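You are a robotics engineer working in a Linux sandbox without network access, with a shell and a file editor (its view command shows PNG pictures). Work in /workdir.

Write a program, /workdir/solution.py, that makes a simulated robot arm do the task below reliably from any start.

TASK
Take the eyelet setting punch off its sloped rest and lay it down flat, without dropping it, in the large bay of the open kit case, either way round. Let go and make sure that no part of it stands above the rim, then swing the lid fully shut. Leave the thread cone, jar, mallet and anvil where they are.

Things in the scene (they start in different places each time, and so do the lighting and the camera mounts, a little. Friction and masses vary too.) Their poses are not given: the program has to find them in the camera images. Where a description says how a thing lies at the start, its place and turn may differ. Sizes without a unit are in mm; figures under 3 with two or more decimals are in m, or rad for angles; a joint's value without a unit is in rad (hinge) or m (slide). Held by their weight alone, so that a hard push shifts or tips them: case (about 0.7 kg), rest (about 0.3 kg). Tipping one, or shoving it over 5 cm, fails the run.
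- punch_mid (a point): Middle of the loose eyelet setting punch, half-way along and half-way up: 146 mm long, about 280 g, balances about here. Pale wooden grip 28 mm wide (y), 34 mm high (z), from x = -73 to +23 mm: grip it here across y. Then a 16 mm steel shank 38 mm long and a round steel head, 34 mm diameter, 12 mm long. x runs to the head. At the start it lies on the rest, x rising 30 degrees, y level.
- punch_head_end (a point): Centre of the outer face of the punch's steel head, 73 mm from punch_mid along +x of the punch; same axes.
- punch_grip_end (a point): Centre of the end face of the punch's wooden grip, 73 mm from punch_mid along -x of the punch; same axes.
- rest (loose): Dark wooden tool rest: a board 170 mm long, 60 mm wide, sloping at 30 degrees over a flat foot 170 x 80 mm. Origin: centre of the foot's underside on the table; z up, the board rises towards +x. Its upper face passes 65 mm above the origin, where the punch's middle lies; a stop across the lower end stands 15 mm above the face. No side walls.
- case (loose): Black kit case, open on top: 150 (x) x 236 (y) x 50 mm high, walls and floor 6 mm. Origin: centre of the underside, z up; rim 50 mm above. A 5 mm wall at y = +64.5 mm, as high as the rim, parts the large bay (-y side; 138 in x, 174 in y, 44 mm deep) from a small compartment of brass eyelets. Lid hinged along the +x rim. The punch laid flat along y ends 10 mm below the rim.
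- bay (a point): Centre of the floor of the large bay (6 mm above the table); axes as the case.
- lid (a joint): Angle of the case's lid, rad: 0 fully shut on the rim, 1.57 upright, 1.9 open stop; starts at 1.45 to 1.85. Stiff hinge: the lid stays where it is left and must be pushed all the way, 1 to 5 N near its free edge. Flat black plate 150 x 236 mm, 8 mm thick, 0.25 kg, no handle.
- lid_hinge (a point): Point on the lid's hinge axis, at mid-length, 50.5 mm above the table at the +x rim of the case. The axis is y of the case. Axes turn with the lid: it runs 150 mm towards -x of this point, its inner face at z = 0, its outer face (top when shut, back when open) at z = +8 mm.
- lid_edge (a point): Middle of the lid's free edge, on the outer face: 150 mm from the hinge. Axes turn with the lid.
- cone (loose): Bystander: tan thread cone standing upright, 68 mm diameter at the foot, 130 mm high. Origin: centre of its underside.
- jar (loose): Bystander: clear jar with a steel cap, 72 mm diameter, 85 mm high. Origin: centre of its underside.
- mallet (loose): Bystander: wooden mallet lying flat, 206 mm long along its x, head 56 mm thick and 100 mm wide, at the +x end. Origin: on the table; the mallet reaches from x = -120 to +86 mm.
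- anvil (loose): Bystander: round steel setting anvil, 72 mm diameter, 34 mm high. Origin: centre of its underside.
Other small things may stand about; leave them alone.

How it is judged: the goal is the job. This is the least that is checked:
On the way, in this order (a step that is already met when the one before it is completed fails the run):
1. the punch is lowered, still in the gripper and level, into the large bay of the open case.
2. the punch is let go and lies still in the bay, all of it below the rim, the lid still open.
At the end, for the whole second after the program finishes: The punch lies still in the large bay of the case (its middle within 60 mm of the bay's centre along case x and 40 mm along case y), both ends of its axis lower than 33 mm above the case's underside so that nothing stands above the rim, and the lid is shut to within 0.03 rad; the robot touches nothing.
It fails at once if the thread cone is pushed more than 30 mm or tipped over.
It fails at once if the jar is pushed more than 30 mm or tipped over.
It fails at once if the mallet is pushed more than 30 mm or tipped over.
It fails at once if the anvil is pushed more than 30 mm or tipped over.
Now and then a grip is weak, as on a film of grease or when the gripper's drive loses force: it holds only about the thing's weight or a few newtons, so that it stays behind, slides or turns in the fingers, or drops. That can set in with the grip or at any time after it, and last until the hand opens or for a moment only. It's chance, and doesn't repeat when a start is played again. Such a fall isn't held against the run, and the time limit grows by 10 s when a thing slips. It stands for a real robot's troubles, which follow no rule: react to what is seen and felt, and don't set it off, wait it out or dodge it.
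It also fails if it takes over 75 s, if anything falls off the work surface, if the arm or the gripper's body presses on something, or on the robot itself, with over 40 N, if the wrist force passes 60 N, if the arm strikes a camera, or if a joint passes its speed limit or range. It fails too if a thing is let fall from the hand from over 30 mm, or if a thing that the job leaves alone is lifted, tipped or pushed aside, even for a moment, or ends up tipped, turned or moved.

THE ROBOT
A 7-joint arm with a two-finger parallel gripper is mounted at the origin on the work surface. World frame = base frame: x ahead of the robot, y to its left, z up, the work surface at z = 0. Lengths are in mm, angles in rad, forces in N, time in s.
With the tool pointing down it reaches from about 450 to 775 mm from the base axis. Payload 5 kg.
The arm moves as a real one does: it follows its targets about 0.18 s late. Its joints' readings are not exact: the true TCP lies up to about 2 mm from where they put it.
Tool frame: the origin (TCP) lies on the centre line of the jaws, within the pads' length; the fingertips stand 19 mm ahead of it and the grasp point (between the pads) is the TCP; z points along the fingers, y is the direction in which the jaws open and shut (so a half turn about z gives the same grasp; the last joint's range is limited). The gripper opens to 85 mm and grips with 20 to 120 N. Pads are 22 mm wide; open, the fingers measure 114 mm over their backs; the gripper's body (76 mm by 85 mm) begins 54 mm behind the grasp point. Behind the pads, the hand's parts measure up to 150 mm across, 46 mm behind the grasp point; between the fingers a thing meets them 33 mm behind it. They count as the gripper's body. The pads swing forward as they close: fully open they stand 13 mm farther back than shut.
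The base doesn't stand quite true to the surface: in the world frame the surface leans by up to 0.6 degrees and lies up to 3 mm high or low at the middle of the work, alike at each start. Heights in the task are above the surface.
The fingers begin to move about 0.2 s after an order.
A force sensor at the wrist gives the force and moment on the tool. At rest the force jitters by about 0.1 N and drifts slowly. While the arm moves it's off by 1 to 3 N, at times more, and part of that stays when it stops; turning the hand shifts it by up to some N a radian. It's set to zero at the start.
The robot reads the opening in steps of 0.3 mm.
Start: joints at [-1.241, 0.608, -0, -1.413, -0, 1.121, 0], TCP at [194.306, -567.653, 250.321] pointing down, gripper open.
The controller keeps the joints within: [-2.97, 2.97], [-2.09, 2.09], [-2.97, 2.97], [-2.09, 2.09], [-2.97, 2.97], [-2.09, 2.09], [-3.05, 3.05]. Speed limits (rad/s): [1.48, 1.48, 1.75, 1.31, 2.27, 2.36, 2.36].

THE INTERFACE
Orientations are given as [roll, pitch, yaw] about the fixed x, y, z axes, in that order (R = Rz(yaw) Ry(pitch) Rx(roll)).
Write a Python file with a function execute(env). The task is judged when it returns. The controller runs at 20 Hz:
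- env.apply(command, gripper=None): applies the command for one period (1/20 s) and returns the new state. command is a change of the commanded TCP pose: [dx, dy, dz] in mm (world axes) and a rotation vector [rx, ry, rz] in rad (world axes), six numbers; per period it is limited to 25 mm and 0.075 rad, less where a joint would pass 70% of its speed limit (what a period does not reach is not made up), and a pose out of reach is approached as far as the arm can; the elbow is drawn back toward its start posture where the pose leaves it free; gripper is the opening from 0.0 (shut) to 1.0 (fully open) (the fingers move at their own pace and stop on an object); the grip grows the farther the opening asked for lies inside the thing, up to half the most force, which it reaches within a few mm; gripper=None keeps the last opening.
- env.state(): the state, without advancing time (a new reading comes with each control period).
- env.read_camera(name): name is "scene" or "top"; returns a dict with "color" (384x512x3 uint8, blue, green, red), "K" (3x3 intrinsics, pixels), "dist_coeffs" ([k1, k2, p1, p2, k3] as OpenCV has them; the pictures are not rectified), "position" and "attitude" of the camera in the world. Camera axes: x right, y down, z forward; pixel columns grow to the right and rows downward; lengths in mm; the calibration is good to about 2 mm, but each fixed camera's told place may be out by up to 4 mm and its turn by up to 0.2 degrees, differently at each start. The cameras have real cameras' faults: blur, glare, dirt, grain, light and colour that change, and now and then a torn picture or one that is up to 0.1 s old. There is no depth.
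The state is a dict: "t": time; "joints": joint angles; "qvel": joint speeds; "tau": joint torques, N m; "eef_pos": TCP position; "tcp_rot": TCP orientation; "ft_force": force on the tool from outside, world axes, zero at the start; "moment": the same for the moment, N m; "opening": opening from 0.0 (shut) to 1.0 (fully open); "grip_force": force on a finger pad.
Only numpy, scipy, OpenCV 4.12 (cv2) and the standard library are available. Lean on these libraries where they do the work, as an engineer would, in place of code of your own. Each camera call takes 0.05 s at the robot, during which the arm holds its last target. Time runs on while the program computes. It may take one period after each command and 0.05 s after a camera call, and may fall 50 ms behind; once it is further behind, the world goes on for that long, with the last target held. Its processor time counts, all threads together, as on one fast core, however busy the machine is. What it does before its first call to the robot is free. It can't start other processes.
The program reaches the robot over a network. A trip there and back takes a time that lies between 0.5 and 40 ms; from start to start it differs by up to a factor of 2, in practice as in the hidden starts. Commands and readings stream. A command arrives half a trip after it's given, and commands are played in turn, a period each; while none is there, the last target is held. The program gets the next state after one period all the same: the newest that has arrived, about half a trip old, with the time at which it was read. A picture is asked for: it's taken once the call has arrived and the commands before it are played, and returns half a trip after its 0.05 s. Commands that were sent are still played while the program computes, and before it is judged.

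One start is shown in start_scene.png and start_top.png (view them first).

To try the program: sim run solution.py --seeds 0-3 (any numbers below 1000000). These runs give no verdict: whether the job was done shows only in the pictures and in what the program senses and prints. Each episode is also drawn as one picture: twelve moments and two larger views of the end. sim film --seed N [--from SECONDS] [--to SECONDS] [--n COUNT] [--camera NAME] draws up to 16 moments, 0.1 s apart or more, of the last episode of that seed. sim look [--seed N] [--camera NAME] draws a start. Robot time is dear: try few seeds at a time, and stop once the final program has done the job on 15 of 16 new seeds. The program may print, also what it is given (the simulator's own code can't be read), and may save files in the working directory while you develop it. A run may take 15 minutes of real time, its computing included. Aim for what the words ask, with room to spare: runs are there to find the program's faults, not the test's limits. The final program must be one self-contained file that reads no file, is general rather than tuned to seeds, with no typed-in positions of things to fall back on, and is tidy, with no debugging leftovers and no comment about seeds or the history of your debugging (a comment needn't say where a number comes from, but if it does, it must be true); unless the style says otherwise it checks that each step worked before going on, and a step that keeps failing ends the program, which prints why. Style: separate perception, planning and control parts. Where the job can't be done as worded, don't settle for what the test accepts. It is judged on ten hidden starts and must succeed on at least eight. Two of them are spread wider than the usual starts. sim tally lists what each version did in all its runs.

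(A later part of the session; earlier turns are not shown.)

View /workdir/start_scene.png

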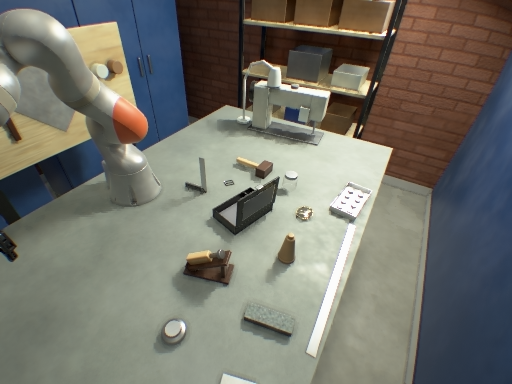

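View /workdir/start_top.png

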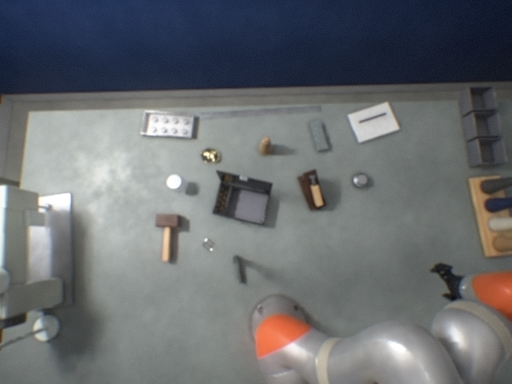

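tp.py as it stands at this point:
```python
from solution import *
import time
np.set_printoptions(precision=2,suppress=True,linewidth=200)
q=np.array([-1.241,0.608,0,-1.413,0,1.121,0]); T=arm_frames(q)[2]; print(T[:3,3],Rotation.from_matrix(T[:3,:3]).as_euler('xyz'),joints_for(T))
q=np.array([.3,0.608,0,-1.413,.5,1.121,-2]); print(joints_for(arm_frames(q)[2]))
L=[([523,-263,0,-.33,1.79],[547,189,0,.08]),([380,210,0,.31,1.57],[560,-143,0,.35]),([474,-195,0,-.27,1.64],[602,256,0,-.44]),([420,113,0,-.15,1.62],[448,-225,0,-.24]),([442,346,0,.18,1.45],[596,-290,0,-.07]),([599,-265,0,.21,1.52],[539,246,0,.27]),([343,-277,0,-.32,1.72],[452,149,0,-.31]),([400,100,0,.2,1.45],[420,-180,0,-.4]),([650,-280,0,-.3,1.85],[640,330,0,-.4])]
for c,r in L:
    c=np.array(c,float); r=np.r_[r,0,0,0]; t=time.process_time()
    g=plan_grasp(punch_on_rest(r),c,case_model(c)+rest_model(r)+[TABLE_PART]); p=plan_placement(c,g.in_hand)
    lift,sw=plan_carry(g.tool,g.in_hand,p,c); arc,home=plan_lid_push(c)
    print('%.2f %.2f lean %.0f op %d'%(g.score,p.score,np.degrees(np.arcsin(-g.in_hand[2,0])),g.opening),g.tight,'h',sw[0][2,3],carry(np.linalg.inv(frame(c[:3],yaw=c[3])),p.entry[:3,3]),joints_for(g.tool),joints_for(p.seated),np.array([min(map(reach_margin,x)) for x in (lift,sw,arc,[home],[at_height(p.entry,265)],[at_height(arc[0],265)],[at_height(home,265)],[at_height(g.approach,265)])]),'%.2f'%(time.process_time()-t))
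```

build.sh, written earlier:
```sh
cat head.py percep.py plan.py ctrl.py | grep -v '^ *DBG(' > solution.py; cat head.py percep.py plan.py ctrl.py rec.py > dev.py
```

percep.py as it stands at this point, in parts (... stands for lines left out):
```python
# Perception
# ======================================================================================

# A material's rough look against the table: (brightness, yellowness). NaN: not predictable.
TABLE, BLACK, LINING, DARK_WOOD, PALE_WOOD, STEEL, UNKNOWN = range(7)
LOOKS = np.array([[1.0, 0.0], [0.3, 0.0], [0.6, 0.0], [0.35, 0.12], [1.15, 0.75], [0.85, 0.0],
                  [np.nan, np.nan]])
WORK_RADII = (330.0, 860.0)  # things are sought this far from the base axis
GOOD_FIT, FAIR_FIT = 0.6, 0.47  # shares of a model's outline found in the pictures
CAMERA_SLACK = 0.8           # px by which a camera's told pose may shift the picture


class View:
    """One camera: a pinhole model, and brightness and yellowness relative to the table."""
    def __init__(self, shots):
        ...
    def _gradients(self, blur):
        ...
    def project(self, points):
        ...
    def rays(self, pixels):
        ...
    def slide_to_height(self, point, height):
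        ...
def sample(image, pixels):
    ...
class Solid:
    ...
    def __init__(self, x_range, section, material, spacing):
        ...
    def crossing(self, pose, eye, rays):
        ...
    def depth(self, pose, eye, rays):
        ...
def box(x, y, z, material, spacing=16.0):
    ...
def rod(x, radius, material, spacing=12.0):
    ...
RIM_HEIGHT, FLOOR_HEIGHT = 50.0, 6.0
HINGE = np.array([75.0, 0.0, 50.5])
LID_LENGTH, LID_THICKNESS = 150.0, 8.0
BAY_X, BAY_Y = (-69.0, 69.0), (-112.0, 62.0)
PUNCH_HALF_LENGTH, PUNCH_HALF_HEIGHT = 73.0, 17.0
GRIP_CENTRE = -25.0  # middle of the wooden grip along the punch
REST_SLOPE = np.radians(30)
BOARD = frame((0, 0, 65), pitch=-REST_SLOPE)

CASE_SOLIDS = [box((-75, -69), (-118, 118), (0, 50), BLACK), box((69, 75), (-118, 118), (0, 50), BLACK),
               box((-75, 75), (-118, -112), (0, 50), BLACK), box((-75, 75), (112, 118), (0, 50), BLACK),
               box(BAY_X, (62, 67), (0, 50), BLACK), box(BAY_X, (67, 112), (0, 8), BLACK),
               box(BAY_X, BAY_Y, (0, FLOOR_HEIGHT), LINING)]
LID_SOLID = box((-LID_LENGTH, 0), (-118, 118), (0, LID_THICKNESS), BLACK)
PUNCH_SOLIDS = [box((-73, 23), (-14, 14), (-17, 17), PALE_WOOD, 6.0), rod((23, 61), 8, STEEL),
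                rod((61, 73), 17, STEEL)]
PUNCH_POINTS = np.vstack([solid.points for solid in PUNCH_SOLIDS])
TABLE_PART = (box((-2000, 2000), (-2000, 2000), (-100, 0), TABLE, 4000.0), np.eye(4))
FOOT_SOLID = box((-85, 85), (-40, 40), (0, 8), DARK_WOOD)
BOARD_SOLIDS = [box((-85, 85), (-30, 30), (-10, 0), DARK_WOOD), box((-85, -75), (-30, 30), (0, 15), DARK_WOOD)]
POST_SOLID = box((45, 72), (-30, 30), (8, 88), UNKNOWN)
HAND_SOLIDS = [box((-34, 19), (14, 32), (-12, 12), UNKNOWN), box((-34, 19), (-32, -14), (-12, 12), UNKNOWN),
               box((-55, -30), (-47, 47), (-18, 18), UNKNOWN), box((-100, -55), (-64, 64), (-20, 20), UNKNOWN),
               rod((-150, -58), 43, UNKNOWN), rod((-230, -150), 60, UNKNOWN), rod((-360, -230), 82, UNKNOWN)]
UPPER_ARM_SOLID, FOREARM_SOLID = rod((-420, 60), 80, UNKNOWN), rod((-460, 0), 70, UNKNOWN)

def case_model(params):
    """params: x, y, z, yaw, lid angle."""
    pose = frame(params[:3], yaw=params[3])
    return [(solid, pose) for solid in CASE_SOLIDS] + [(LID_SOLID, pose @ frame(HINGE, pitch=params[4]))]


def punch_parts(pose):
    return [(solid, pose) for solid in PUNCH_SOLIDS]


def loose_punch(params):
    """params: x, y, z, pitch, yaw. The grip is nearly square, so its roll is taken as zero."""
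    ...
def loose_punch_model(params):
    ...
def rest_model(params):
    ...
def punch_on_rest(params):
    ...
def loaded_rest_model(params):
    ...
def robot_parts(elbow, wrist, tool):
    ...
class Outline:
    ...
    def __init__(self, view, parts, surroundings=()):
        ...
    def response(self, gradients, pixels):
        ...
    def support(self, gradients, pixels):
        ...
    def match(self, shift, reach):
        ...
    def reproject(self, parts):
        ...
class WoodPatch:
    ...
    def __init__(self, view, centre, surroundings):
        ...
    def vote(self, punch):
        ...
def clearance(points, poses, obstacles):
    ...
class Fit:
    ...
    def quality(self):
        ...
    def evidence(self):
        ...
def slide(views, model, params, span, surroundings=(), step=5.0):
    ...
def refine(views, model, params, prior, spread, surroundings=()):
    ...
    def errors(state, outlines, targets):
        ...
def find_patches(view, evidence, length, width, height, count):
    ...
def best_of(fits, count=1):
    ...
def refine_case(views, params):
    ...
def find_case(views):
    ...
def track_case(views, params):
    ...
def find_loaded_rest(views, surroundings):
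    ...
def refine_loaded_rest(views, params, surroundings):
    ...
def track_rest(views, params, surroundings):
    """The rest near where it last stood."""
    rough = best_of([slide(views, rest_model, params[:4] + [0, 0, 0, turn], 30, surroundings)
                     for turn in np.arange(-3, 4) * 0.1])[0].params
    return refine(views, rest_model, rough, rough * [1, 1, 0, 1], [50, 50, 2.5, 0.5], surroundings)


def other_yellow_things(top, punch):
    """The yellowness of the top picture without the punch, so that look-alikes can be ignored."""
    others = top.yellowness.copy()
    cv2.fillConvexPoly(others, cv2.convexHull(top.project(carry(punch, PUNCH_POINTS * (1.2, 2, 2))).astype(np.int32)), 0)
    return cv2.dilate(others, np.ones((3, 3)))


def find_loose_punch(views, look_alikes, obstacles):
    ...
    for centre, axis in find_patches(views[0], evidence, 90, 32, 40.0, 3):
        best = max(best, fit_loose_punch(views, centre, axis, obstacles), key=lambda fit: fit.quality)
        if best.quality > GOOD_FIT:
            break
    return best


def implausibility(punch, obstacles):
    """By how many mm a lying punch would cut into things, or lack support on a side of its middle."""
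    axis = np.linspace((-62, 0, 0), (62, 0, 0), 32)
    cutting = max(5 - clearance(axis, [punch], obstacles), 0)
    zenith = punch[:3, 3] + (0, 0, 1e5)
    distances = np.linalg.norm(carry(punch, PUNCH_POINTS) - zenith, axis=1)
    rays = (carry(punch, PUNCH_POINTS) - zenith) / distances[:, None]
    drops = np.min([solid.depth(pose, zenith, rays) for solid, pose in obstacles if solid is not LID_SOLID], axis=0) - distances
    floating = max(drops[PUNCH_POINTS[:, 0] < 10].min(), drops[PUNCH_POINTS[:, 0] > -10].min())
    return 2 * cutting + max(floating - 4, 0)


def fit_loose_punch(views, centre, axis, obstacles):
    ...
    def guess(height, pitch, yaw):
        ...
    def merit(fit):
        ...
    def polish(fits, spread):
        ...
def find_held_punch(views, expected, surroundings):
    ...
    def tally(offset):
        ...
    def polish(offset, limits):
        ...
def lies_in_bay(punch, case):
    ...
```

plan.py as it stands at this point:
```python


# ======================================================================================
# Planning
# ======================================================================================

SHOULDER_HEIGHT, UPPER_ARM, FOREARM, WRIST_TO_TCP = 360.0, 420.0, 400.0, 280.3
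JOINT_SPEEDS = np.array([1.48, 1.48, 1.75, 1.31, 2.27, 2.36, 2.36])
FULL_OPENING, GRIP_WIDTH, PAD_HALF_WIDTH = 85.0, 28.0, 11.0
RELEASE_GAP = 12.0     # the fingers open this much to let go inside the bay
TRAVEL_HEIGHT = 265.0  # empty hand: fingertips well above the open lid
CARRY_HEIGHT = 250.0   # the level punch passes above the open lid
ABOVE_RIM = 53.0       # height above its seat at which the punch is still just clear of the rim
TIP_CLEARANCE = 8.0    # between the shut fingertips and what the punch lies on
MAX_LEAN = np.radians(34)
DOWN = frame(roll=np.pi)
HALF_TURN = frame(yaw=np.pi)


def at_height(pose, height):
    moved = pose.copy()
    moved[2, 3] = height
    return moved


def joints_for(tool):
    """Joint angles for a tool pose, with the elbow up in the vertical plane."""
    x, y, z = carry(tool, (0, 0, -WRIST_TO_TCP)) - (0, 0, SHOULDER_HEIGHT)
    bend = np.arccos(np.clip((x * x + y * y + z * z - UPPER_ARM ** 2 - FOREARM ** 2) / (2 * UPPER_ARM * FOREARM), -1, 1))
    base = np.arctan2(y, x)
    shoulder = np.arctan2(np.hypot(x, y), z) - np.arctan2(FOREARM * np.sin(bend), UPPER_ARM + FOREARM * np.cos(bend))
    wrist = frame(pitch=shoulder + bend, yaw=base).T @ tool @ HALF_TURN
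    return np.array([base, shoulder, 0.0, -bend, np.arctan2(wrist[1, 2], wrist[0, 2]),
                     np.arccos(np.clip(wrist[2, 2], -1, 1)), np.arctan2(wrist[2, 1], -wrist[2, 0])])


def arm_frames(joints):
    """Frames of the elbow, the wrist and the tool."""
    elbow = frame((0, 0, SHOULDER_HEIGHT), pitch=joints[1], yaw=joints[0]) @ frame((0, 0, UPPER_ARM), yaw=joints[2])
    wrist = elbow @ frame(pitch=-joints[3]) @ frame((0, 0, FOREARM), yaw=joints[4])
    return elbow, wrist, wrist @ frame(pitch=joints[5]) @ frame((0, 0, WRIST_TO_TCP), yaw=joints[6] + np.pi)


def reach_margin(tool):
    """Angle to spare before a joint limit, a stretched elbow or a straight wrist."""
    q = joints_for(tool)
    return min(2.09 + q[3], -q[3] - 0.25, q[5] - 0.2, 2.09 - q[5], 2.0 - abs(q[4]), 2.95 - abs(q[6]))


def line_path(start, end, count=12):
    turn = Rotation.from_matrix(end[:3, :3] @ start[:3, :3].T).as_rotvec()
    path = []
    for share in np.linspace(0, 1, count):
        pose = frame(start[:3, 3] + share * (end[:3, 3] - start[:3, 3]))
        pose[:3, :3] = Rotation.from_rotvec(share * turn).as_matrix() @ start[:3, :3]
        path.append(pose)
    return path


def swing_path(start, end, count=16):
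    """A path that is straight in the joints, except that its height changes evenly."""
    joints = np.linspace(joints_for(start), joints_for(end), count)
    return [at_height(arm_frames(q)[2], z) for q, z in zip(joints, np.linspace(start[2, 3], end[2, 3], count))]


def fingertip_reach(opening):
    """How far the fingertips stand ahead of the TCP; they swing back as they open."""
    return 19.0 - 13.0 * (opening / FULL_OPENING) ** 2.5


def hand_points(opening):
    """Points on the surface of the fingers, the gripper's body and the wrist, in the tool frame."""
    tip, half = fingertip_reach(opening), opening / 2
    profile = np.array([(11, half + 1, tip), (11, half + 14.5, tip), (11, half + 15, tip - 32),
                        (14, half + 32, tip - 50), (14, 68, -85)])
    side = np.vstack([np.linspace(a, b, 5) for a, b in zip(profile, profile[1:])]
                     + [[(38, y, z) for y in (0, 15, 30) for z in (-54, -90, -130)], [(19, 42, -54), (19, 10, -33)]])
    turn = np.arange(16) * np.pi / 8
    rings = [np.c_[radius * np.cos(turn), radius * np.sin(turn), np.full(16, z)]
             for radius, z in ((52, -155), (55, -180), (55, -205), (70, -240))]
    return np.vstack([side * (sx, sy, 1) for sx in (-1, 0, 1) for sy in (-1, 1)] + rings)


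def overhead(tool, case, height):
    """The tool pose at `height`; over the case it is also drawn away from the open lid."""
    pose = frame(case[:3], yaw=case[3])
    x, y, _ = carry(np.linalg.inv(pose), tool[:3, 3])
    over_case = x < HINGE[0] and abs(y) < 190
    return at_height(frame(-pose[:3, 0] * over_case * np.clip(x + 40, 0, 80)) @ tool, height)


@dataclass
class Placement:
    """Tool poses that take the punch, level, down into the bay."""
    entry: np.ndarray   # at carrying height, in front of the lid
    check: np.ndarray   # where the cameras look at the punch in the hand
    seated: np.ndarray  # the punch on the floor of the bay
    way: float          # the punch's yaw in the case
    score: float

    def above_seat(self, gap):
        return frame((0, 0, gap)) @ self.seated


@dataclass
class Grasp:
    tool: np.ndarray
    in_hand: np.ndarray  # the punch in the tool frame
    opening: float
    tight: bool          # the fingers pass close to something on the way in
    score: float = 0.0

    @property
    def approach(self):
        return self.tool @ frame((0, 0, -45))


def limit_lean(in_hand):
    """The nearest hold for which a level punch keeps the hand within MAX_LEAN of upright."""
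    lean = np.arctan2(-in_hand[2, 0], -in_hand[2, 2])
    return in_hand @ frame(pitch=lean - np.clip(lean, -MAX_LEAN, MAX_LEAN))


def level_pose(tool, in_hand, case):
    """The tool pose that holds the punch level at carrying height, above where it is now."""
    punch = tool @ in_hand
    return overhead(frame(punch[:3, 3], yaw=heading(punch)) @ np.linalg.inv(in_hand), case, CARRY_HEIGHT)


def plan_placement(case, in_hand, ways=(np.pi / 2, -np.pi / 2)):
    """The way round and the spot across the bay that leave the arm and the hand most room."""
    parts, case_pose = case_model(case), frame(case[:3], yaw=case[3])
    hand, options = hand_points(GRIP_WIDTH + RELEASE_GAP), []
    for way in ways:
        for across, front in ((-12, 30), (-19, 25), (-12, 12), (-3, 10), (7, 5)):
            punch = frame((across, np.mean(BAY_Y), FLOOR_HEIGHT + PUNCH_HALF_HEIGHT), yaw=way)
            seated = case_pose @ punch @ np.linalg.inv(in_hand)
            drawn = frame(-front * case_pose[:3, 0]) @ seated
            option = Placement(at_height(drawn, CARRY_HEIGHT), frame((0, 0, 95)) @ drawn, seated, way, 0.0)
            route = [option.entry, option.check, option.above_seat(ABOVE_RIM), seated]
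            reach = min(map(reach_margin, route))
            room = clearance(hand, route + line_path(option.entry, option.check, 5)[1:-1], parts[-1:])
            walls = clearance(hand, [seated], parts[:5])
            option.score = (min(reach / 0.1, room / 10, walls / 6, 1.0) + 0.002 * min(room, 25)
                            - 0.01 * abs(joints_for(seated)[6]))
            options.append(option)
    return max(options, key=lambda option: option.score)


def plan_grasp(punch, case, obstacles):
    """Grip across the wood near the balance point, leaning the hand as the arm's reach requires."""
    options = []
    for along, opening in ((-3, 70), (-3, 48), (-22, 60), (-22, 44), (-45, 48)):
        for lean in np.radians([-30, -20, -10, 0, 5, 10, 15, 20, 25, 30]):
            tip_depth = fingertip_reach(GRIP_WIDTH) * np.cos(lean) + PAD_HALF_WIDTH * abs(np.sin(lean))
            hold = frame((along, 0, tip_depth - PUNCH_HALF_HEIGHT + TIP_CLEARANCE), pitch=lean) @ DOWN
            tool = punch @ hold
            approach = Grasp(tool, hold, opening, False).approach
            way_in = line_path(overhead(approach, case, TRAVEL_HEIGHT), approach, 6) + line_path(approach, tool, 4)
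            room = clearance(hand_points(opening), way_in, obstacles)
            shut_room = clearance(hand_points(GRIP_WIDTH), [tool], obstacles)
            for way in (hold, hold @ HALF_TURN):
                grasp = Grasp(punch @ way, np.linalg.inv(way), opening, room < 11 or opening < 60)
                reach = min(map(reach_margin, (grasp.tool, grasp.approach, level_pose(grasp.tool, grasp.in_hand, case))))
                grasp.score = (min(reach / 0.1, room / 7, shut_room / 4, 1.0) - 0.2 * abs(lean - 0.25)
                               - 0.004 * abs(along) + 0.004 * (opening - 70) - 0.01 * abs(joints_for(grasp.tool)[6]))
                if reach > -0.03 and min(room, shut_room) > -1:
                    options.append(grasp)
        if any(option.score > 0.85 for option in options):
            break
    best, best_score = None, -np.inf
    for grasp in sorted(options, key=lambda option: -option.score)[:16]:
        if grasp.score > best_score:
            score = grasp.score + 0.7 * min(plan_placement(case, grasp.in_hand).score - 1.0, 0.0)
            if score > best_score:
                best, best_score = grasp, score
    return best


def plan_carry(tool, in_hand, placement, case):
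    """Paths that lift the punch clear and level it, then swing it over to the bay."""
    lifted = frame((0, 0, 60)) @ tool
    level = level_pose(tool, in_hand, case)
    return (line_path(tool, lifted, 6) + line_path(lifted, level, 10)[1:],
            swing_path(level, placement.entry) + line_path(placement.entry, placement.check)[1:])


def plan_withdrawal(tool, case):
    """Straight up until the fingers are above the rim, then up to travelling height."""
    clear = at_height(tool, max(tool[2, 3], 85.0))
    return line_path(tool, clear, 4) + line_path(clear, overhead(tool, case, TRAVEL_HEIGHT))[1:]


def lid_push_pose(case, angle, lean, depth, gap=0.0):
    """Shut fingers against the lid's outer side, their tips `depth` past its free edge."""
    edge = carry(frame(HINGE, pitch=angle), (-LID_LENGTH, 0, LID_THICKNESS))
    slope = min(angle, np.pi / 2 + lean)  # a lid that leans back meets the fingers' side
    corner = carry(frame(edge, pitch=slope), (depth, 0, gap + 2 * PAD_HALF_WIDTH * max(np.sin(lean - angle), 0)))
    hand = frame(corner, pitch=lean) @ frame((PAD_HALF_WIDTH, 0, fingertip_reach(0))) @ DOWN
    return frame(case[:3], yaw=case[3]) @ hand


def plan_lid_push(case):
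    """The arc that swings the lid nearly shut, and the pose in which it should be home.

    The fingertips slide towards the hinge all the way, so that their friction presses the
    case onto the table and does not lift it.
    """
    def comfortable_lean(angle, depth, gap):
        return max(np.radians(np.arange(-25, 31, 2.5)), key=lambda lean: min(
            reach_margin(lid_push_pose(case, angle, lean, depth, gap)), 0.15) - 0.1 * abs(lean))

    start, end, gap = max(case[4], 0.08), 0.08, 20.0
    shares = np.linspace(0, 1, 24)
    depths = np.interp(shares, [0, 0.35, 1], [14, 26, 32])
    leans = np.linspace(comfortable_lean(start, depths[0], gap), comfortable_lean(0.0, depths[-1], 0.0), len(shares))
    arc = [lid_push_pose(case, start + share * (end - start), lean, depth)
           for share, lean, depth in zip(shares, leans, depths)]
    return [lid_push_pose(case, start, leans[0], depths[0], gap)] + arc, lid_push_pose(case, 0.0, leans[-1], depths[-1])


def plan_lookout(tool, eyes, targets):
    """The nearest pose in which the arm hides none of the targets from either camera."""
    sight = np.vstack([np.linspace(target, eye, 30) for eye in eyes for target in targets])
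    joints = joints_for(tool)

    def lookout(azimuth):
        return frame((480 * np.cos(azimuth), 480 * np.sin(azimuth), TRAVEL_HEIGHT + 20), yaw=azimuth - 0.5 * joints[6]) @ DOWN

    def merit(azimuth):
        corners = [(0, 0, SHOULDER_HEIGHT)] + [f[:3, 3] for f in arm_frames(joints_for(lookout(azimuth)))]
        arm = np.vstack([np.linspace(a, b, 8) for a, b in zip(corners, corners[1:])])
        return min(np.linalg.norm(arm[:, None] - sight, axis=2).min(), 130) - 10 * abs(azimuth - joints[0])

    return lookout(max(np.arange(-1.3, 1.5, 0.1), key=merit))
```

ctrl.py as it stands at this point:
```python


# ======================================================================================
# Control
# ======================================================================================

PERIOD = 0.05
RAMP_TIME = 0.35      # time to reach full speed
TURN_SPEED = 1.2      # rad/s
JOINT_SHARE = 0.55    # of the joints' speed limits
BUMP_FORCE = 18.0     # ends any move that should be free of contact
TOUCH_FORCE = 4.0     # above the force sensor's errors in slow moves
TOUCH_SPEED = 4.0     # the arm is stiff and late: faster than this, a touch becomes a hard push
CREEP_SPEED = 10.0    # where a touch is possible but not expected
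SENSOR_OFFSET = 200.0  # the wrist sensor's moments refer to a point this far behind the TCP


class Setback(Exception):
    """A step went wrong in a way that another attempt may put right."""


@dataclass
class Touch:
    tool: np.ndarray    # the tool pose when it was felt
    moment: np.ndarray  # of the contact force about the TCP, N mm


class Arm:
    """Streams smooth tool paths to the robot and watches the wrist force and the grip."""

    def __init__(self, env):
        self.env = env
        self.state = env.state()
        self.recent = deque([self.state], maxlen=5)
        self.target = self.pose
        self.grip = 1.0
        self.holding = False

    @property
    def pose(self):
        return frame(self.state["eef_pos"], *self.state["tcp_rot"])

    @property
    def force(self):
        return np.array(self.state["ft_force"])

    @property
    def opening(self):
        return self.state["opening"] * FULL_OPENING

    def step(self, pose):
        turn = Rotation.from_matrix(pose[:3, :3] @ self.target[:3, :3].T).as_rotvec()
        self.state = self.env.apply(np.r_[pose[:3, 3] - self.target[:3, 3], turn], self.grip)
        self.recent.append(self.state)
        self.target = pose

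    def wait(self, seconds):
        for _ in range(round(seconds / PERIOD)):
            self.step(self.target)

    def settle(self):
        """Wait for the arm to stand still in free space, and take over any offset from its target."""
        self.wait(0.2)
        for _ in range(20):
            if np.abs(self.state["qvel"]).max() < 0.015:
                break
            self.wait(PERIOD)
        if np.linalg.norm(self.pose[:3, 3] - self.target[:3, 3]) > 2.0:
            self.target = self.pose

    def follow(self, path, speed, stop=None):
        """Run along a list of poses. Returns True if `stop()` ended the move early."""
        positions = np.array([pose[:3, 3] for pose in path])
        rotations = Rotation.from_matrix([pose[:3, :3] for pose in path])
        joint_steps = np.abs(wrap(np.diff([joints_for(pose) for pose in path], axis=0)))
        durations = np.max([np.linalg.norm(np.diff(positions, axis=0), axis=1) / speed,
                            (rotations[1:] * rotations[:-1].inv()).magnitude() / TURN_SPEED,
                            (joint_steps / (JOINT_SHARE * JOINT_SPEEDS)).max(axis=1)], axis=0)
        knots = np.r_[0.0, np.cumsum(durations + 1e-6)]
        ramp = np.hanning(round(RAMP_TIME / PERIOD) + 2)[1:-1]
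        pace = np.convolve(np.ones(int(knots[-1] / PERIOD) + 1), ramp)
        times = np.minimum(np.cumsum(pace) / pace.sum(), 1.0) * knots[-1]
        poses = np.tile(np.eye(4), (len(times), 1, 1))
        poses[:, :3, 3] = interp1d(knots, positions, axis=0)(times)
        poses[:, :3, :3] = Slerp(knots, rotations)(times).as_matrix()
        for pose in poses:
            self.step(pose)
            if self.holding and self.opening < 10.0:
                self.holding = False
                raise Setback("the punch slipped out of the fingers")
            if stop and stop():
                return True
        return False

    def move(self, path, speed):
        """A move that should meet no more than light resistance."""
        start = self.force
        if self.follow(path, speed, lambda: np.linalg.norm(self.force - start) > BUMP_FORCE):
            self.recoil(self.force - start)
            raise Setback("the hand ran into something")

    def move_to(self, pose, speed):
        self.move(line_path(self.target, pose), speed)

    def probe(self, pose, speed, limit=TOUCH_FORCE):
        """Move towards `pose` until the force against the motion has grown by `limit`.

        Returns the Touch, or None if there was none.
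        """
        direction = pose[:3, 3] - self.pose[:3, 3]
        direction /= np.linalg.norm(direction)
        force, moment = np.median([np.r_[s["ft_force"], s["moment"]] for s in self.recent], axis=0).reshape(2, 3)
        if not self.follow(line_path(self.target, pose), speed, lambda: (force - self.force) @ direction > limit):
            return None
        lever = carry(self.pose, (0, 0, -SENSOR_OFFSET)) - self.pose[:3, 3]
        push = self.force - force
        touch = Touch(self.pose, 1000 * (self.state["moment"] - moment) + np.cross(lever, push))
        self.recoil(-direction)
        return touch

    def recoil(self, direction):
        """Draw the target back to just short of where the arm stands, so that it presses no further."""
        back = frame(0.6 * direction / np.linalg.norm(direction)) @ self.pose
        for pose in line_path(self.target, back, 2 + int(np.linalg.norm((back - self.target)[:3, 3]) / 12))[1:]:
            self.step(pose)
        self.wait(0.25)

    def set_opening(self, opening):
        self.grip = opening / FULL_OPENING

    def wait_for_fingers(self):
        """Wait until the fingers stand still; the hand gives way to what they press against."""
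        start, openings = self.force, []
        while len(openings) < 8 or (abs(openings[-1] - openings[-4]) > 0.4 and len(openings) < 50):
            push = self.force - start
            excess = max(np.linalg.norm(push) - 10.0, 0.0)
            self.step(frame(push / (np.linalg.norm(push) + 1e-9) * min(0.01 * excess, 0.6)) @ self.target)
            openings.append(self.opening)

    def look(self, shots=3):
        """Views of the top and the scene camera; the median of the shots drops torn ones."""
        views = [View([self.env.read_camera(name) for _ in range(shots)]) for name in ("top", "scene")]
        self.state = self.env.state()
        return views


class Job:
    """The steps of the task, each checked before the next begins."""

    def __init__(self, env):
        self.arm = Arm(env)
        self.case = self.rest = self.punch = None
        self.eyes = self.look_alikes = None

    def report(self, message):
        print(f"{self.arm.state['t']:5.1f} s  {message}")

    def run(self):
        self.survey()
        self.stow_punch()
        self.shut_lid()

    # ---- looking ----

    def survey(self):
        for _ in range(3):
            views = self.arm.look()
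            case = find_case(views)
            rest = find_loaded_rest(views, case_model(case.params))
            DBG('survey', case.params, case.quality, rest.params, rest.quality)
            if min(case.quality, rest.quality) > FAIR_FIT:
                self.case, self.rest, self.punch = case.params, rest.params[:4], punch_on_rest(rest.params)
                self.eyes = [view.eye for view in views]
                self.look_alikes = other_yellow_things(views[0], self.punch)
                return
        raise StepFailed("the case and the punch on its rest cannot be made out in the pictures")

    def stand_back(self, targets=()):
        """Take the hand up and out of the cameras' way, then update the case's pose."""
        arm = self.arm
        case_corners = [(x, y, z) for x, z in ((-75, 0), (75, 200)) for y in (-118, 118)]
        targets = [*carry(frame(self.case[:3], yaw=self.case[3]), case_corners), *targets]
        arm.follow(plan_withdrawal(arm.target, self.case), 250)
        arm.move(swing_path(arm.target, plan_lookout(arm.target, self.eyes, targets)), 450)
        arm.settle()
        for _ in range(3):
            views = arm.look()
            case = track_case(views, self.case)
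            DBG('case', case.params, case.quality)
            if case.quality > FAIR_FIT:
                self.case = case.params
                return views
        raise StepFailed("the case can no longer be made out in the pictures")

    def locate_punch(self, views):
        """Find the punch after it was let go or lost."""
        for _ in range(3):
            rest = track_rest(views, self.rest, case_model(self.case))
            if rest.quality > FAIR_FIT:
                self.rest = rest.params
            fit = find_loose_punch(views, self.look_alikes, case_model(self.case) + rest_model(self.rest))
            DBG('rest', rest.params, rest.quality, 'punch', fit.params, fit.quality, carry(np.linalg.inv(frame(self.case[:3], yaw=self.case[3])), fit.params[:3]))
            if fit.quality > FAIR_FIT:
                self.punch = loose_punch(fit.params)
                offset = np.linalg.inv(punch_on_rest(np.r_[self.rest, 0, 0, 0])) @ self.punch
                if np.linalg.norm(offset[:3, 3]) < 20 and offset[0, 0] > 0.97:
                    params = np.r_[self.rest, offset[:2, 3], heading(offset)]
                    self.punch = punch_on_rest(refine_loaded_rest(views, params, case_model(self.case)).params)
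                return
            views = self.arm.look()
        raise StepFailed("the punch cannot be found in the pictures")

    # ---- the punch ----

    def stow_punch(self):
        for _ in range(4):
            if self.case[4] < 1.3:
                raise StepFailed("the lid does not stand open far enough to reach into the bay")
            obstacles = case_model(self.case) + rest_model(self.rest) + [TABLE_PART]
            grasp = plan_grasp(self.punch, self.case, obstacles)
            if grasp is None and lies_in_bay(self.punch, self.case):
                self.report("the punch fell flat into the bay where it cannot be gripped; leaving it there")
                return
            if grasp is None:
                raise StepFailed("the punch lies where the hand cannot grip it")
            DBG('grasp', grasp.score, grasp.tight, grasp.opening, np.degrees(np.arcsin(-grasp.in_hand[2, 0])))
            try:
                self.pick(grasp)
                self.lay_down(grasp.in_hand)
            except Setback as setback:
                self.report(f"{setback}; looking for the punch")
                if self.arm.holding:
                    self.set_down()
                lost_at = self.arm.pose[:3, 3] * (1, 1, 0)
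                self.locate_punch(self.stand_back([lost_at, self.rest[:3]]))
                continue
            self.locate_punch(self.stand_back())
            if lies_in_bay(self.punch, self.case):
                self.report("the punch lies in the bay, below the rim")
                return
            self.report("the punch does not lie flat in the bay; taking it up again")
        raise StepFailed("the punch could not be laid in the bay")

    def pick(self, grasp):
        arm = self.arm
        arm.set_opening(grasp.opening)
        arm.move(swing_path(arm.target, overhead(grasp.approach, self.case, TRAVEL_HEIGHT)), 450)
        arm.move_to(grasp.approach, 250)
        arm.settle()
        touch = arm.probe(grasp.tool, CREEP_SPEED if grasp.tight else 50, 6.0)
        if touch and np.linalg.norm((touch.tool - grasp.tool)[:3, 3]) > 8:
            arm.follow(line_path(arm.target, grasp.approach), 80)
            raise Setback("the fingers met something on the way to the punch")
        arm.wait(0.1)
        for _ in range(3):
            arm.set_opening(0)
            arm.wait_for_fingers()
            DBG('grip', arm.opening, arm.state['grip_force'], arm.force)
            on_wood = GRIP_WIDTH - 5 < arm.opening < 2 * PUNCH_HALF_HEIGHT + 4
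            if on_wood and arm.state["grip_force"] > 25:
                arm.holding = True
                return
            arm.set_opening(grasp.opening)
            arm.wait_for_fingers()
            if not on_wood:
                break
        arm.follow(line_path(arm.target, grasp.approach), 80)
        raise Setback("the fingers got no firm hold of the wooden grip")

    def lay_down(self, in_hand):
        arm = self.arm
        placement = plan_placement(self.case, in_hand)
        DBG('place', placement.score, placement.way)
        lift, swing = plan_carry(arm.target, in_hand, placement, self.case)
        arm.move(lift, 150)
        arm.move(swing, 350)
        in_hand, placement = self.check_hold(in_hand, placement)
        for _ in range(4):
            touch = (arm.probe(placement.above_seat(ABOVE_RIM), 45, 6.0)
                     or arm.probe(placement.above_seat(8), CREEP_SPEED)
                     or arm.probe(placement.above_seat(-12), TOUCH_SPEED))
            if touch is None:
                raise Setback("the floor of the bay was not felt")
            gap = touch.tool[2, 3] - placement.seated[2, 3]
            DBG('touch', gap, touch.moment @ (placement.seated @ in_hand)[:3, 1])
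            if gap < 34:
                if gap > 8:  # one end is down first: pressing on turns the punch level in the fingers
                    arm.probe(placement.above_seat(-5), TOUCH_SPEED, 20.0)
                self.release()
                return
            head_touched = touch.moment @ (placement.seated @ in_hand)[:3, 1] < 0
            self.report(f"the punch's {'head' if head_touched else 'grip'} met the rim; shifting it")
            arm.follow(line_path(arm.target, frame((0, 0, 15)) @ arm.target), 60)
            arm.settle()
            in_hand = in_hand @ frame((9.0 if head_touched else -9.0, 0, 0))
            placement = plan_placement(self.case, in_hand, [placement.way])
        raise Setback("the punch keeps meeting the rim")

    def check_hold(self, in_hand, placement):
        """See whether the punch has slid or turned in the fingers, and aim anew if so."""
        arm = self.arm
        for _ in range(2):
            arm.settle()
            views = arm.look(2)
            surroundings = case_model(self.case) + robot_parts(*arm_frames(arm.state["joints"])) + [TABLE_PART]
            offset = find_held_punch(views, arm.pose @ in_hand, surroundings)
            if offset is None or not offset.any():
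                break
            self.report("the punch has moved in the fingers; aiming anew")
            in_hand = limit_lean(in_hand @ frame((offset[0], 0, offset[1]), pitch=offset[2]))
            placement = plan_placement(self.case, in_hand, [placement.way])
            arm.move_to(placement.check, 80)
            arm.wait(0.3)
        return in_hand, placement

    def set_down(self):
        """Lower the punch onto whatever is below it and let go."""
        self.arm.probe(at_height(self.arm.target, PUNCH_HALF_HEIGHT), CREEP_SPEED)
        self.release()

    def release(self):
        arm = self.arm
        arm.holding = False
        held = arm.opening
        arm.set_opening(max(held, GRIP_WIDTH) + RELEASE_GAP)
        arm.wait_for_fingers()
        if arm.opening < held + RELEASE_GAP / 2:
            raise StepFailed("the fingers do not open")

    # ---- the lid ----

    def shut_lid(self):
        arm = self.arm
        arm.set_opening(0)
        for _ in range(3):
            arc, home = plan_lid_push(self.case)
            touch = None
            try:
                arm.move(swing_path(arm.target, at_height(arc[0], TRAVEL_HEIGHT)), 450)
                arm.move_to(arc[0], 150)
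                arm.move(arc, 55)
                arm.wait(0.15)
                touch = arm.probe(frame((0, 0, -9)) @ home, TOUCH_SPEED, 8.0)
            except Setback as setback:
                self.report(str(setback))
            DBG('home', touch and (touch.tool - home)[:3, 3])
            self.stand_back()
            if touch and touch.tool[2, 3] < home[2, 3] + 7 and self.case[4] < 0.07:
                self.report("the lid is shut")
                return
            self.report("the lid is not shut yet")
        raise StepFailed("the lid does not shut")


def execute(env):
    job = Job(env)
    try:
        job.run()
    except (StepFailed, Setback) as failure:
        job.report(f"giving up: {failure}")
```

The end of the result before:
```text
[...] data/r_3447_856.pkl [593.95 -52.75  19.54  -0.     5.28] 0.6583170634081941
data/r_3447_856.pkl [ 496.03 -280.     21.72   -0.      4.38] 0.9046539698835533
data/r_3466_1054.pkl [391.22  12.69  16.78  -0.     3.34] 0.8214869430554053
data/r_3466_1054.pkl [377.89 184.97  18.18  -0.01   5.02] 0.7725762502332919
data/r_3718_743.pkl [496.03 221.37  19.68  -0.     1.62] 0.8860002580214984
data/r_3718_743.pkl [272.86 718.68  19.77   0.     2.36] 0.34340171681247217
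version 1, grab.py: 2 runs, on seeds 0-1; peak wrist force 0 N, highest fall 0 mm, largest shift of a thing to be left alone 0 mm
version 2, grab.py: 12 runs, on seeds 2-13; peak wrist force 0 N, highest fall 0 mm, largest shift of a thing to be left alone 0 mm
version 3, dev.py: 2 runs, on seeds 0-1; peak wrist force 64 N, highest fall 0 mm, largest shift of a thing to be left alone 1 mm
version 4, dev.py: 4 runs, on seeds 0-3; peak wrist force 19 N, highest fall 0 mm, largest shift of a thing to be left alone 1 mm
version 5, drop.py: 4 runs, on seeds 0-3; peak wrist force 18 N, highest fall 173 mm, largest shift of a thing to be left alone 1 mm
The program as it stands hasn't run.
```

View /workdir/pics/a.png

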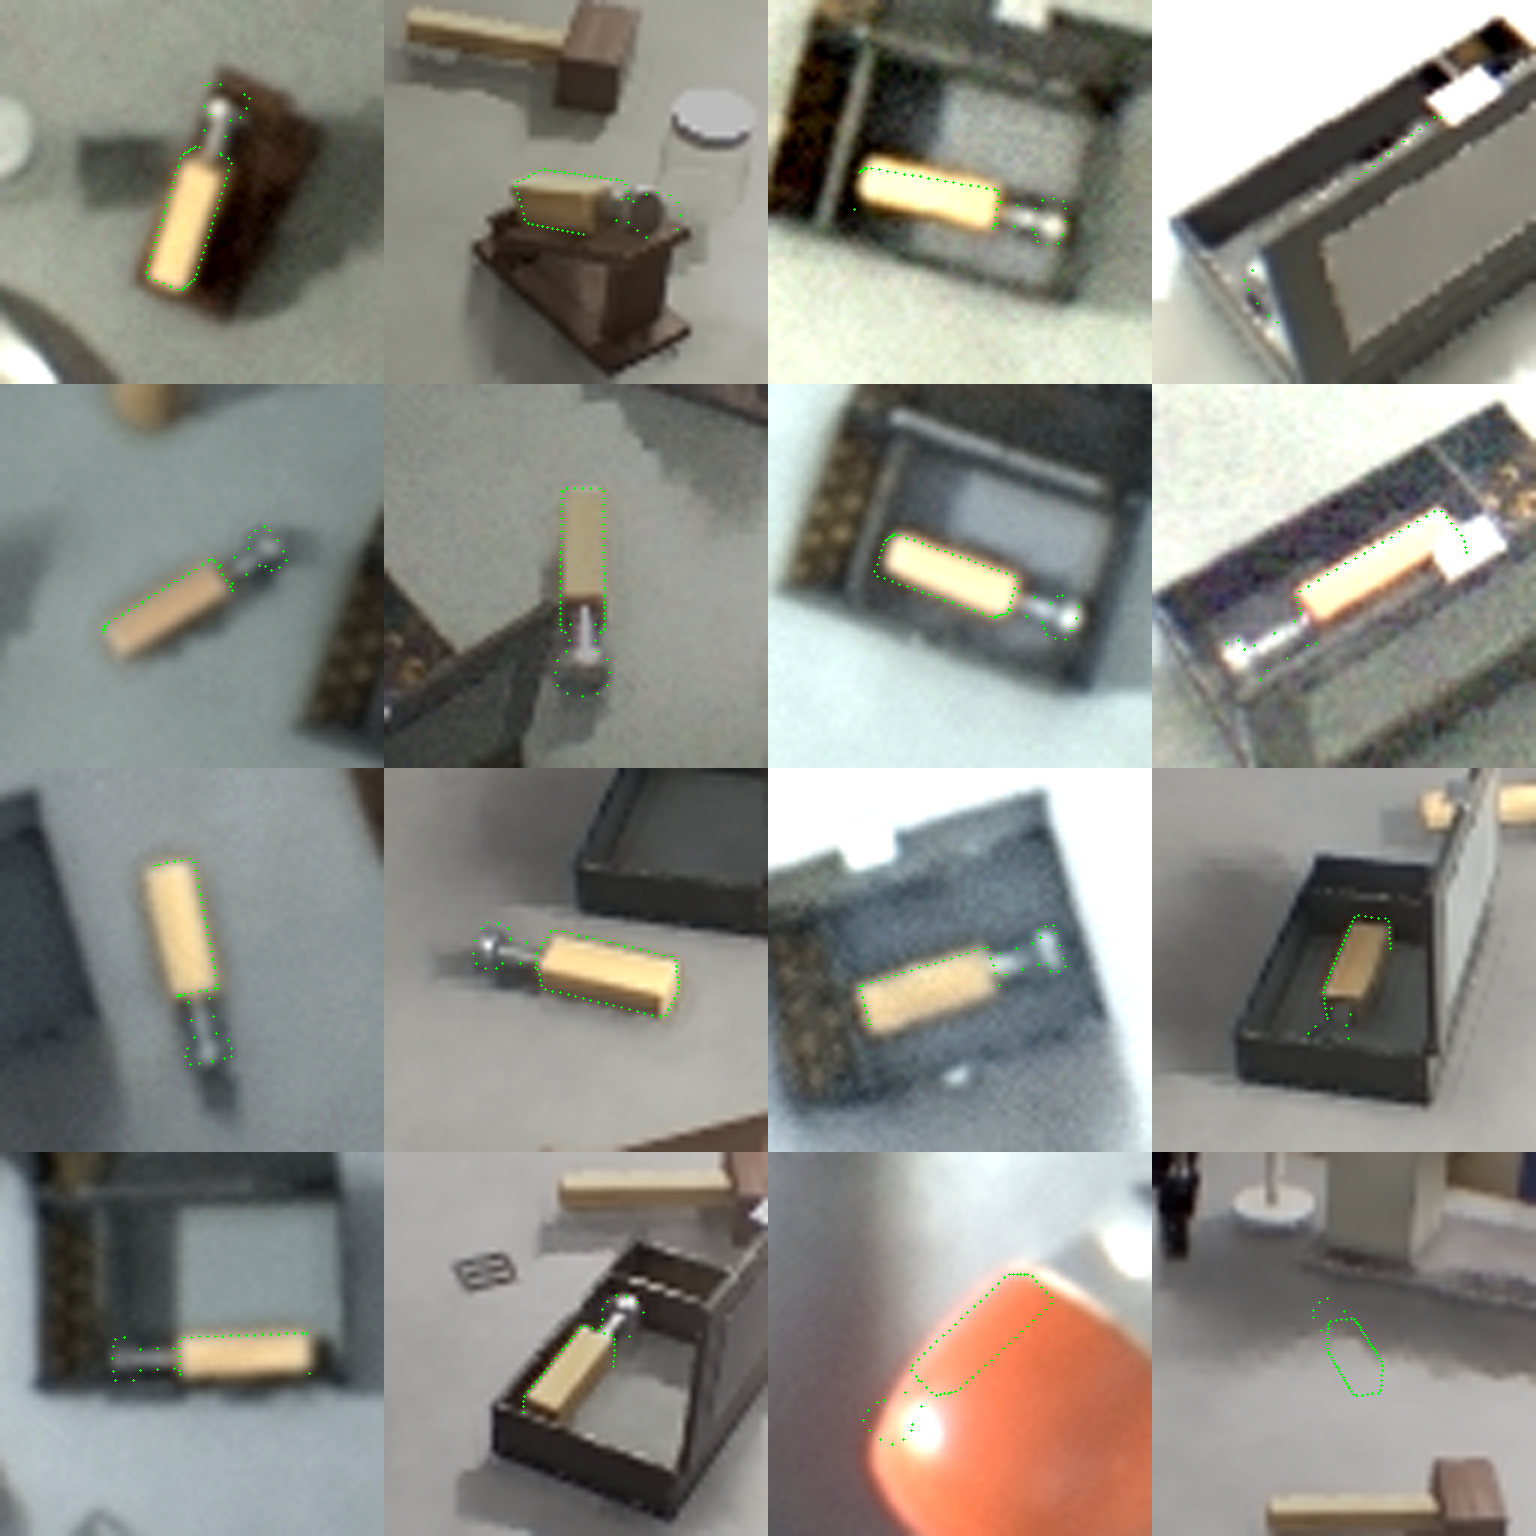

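```bash
cd /workdir; python3 - <<'E'
s=open('percep.py').read()
a=s.index('def other_yellow_things'); b=s.index('def implausibility')
s=s[:a]+'''def blank_out(image, view, parts):
    """A copy of `image` that is zero where the view shows the parts, and a little around them."""
    image = image.copy()
    for solid, pose in parts:
        hull = cv2.convexHull(np.round(view.project(carry(pose, solid.points))).astype(np.int32))
        cv2.fillConvexPoly(image, hull, 0)
        cv2.polylines(image, [hull], True, 0, 9)
    return image


def other_yellow_things(top, punch):
    """The yellowness of the top picture without the punch, so that look-alikes can be ignored."""
    return cv2.dilate(blank_out(top.yellowness, top, punch_parts(punch)), np.ones((3, 3)))


def find_loose_punch(views, look_alikes, obstacles, robot):
    """The punch wherever it has come to lie: flat, or propped on the case or the rest."""
    evidence = blank_out(np.maximum(views[0].yellowness - look_alikes, 0), views[0], robot)
    best = Fit(np.zeros(5), 0.0, 0.0)
    for centre, axis in find_patches(views[0], evidence, 90, 32, 40.0, 3):
        best = max(best, fit_loose_punch(views, centre, axis, obstacles), key=lambda fit: fit.quality)
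        if best.quality > GOOD_FIT:
            break
    return best


'''+s[b:]
s=s.replace("PUNCH_SOLIDS = [","LATCH_SOLID = box((-LID_LENGTH - 2, -LID_LENGTH + 2), (-18, 18), (-24, 0), STEEL)\nPUNCH_SOLIDS = [",1)
s=s.replace('''def punch_parts(''','''def lid_obstacles(params):
    """The lid, and the latch that stands out from its free edge."""
    pose = case_model(params)[-1][1]
    return [(LID_SOLID, pose), (LATCH_SOLID, pose)]


def punch_parts(''')
s=s.replace('''    return refine(views, rest_model, rough, rough * [1, 1, 0, 1], [50, 50, 2.5, 0.5], surroundings)
''','''    return best_of([refine(views, rest_model, start, start * [1, 1, 0, 1], [50, 50, 2.5, 0.5], surroundings)
                    for start in (params, rough)])[0]
''').replace("params[:4] + [0, 0, 0, turn], 30","params + [0, 0, 0, turn], 30")
s=s.replace("WORK_RADII = (330.0, 860.0)","WORK_RADII = (300.0, 860.0)")
open('percep.py','w').write(s)

s=open('plan.py').read()
s=s.replace("((-12, 30), (-19, 25), (-12, 12), (-3, 10), (7, 5))","((-8, 0), (-14, 8), (-16, 16), (-19, 26), (-3, 10), (7, 5))")
s=s.replace("room = clearance(hand, route + line_path(option.entry, option.check, 5)[1:-1], parts[-1:])","room = clearance(hand, route[2:] + line_path(option.entry, option.check, 10), lid_obstacles(case))")
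s=s.replace('''(min(reach / 0.1, room / 10, walls / 6, 1.0) + 0.002 * min(room, 25)
                            - 0.01 * abs(joints_for(seated)[6]))''','''(min(reach / 0.1, (room + 10) / 18, walls / 6, 1.0) + 0.002 * min(room, 15)
                            - 0.001 * abs(across - front + 8) - 0.01 * abs(joints_for(seated)[6]))''')
open('plan.py','w').write(s)

s=open('ctrl.py').read()
s=s.replace('''        start = self.force
        if self.follow(path, speed, lambda: np.linalg.norm(self.force - start) > BUMP_FORCE):
            self.recoil(self.force - start)
''','''        if self.follow(path, speed, lambda: np.linalg.norm(self.force) > BUMP_FORCE):
            self.recoil(self.force)
''').replace("BUMP_FORCE = 18.0","BUMP_FORCE = 22.0")
s=s.replace("start, openings = self.force, []","openings = []").replace('''            push = self.force - start
            excess = max(np.linalg.norm(push) - 10.0, 0.0)
            self.step(frame(push / (np.linalg.norm(push) + 1e-9) * min(0.01 * excess, 0.6)) @ self.target)
''','''            push = np.linalg.norm(self.force) + 1e-9
            self.step(frame(self.force / push * np.clip(0.01 * (push - 11.0), 0.0, 0.6)) @ self.target)
''')
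s=s.replace('''    @property
    def opening(self):''','''    @property
    def parts(self):
        return robot_parts(*arm_frames(self.state["joints"]))

    @property
    def opening(self):''')
s=s.replace('robot_parts(*arm_frames(arm.state["joints"])) + [TABLE','arm.parts + [TABLE')
a=s.index("    def locate_punch"); b=s.index("    # ---- the punch ----")
s=s[:a]+'''    def locate_punch(self, targets=()):
        """Find the punch after it was let go or lost; `targets` are places where it may be."""
        for _ in range(3):
            views = self.stand_back(targets)
            case = case_model(self.case)
            fit = find_loose_punch(views, self.look_alikes, case + rest_model(self.rest), self.arm.parts)
            DBG('punch', fit.params, fit.quality, carry(np.linalg.inv(frame(self.case[:3], yaw=self.case[3])), fit.params[:3]))
            if fit.quality > FAIR_FIT:
                break
            targets = [*targets, self.arm.pose[:3, 3] * (1, 1, 0)]  # the arm may be hiding it
        else:
            raise StepFailed("the punch cannot be found in the pictures")
        self.punch = loose_punch(fit.params)
        offset = np.linalg.inv(punch_on_rest(np.r_[self.rest, 0, 0, 0])) @ self.punch
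        if np.linalg.norm(offset[:3, 3]) < 22 and offset[0, 0] > 0.96:
            params = refine_loaded_rest(views, np.r_[self.rest, offset[:2, 3], heading(offset)], case).params
            self.rest, self.punch = params[:4], punch_on_rest(params)
        elif not lies_in_bay(self.punch, self.case):
            self.rest = track_rest(views, self.rest, case + punch_parts(self.punch)).params
        DBG('rest', self.rest, self.punch[:3, 3])

'''+s[b:]
s=s.replace("self.locate_punch(self.stand_back([lost_at, self.rest[:3]]))","self.locate_punch([lost_at, self.rest[:3]])").replace("self.locate_punch(self.stand_back())","self.locate_punch()")
open('ctrl.py','w').write(s)
E
sh build.sh; OMP_NUM_THREADS=1 python3 tp.py | cut -c1-70
cat > inject2.py <<'E'

# development only: give lay_down a wrong idea of the hold
_lay=Job.lay_down; _chk=Job.check_hold
def lay(self,ih):
    key=int(self.eyes[0][0]*10)
    if not hasattr(self,'done'):
        self.done=1
        off,blind={3447:([20,0,0,0],1),3466:([-22,0,0,0],1),3426:([0,0,6,.55],0),3718:([0,0,11,0],1)}[key]
        print('    inject',off,blind)
        ih=ih@frame(off[:3],pitch=off[3])
        if blind: self.check_hold=lambda a,b:(self.arm.settle(),(a,b))[1]
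    _lay(self,ih)
Job.lay_down=lay
E
cat dev.py inject2.py > wrong.py; sim run wrong.py --seeds 0-3
```

```text
[ 194.29 -567.61  250.37] [ 3.14  0.   -1.24] [-1.24  0.61  0.   -1.41
[ 0.3   0.61  0.   -1.41  0.5   1.12 -2.  ]
0.98 1.02 lean 15 op 70 False h 250.0 [ -8. -22. 250.] [ 0.38  0.68  0
0.94 0.81 lean 25 op 70 False h 250.0 [-22. -28. 250.] [-0.29  0.74  0
0.97 1.01 lean 15 op 70 False h 250.0 [ -8. -22. 250.] [ 0.51  0.84  0
0.95 1.01 lean 25 op 70 False h 250.0 [-22. -28. 250.] [-0.49  0.62  0
0.98 0.97 lean 15 op 70 False h 250.0 [-45. -22. 250.] [-0.51  0.81  0
0.98 0.99 lean 15 op 70 False h 250.0 [-32. -22. 250.] [ 0.46  0.7   0
0.93 1.03 lean 30 op 70 False h 250.0 [ -8. -22. 250.] [ 0.34  0.61  0
0.73 0.39 lean 30 op 70 False h 250.0 [ -8. -22. 250.] [-0.41  0.58  0
0.97 1.02 lean 15 op 70 False h 250.0 [ -8. -22. 250.] [ 0.58  0.97  0
seed 0: ran (42.13 s, 0.79 s of it while the program computed)
  peaks (forces smoothed over 0.04 s; joint_speed as a share of its limit): {'wrist_N': 15.93, 'joint_speed': 0.54}
  printed:
        survey [ 522.96 -263.46   -0.34   -0.34    1.79] 0.75 [547.21 189.09   0.39   0.08   0.53   5.01  -0.01] 0.60
        grasp 0.98 False 70 15.00
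        grip 26.77 58.41 [-3.52 -1.34  8.54]
        inject [20, 0, 0, 0] 1
        place 1.02 -1.57
        touch 47.43 408.11
     14.7 s  the punch's grip met the rim; shifting it
        touch 4.79 -248.35
        case [ 523.14 -262.95   -0.33   -0.34    1.79] 0.74
        punch [ 512.56 -269.31   22.15    0.      4.42] 0.92 [-7.88 -9.5  22.47]
        rest [547.21 189.09   0.39   0.08] [ 512.56 -269.31   22.15]
     27.4 s  the punch lies in the bay, below the rim
        home [ 0.52 -0.22  2.53]
        case [ 522.99 -263.36    0.2    -0.34    0.01] 0.88
     40.7 s  the lid is shut
    /workdir/data/r_3447_856.pkl
seed 1: ran (45.09 s, 0.96 s of it while the program computed)
  peaks (forces smoothed over 0.04 s; joint_speed as a share of its limit): {'wrist_N': 15.41, 'joint_speed': 0.54}
  printed:
        survey [380.06 210.26  -1.89   0.31   1.57] 0.81 [ 560.46 -143.29   -1.89    0.35    1.27    3.04    0.01] 0.84
        grasp 0.94 False 70 25.00
        grip 27.04 58.70 [-1.35  0.51  9.01]
        inject [-22, 0, 0, 0] 1
        place 1.00 1.57
        touch 40.91 -262.53
     13.6 s  the punch's head met the rim; shifting it
        touch 40.90 -258.51
     17.1 s  the punch's head met the rim; shifting it
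        touch -1.99 322.42
        case [379.77 210.47  -1.78   0.31   1.57] 0.75
        punch [373.78 190.07  18.34  -0.     1.91] 0.84 [-11.94 -17.59  20.12]
        rest [ 560.46 -143.29   -1.89    0.35] [373.78 190.07  18.34]
     30.7 s  the punch lies in the bay, below the rim
        home [ 0.48  0.14 -0.83]
        case [378.38 209.72  -1.31   0.31  -0.02] 0.73
     43.7 s  the lid is shut
    /workdir/data/r_3466_1054.pkl
seed 2: ran (41.67 s, 1.22 s of it while the program computed)
  peaks (forces smoothed over 0.04 s; joint_speed as a share of its limit): {'wrist_N': 35.65, 'joint_speed': 0.55}
  printed:
        survey [ 474.18 -194.83   -0.24   -0.27    1.64] 0.71 [602.48 256.78   0.07   5.84  -0.51   3.32  -0.02] 0.73
        grasp 0.97 False 70 15.00
        grip 26.77 58.38 [-1.25  0.23  7.22]
        inject [0, 0, 6, 0.55] 0
        place 1.00 1.57
        held [ 3.73 -0.66 -3.11 -0.05] [ 98.52 240.  ] [ 2.31  1.47  0.6  -0.52] [123.52 209.18]
     13.5 s  the punch has moved in the fingers; aiming anew
        held [-4.82 -3.92 -0.23 -0.01] [175.71 252.91] [-4.77 -4.06 -0.23 -0.01] [175.68 252.68]
        touch 12.86 551.29
        case [ 473.97 -194.29   -0.36   -0.28    1.64] 0.68
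        punch [ 456.32 -217.33   20.4    -0.      1.33] 0.72 [-10.7  -26.99  20.76]
        rest [602.48 256.78   0.07   5.84] [ 456.32 -217.33   20.4 ]
     27.8 s  the punch lies in the bay, below the rim
        home [ 0.51 -0.17  2.08]
        case [ 474.71 -195.48    0.75   -0.29    0.  ] 0.88
     40.2 s  the lid is shut
    /workdir/data/r_3426_777.pkl
seed 3: ran (37.82 s, 1.1 s of it while the program computed)
  peaks (forces smoothed over 0.04 s; joint_speed as a share of its limit): {'wrist_N': 27.65, 'joint_speed': 0.55}
  printed:
        survey [548.37 234.91  -1.43   0.06   1.62] 0.77 [ 514.72 -171.93   -0.2     5.93   -0.92    0.04   -0.  ] 0.79
        grasp 0.97 False 70 20.00
        grip 27.04 58.45 [-1.35  0.89  8.59]
        inject [0, 0, 11, 0] 1
        place 1.01 -1.57
        touch 9.07 -376.81
        case [547.81 234.81  -1.71   0.06   1.63] 0.77
        punch [540.45 209.52  19.96  -0.     4.75] 0.60 [ -8.88 -24.8   21.67]
        rest [ 514.72 -171.93   -0.2     5.93] [540.45 209.52  19.96]
     22.4 s  the punch lies in the bay, below the rim
        home [ 0.42  0.01 -0.37]
        case [548.63 235.31  -0.09   0.06  -0.02] 0.78
     36.4 s  the lid is shut
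    /workdir/data/r_3718_743.pkl
seed 0 drawn, picture: /workdir/pics/film_28_0.png
seed 1 drawn, picture: /workdir/pics/film_28_1.png
seed 2 drawn, picture: /workdir/pics/film_28_2.png
seed 3 drawn, picture: /workdir/pics/film_28_3.png
4 run
```

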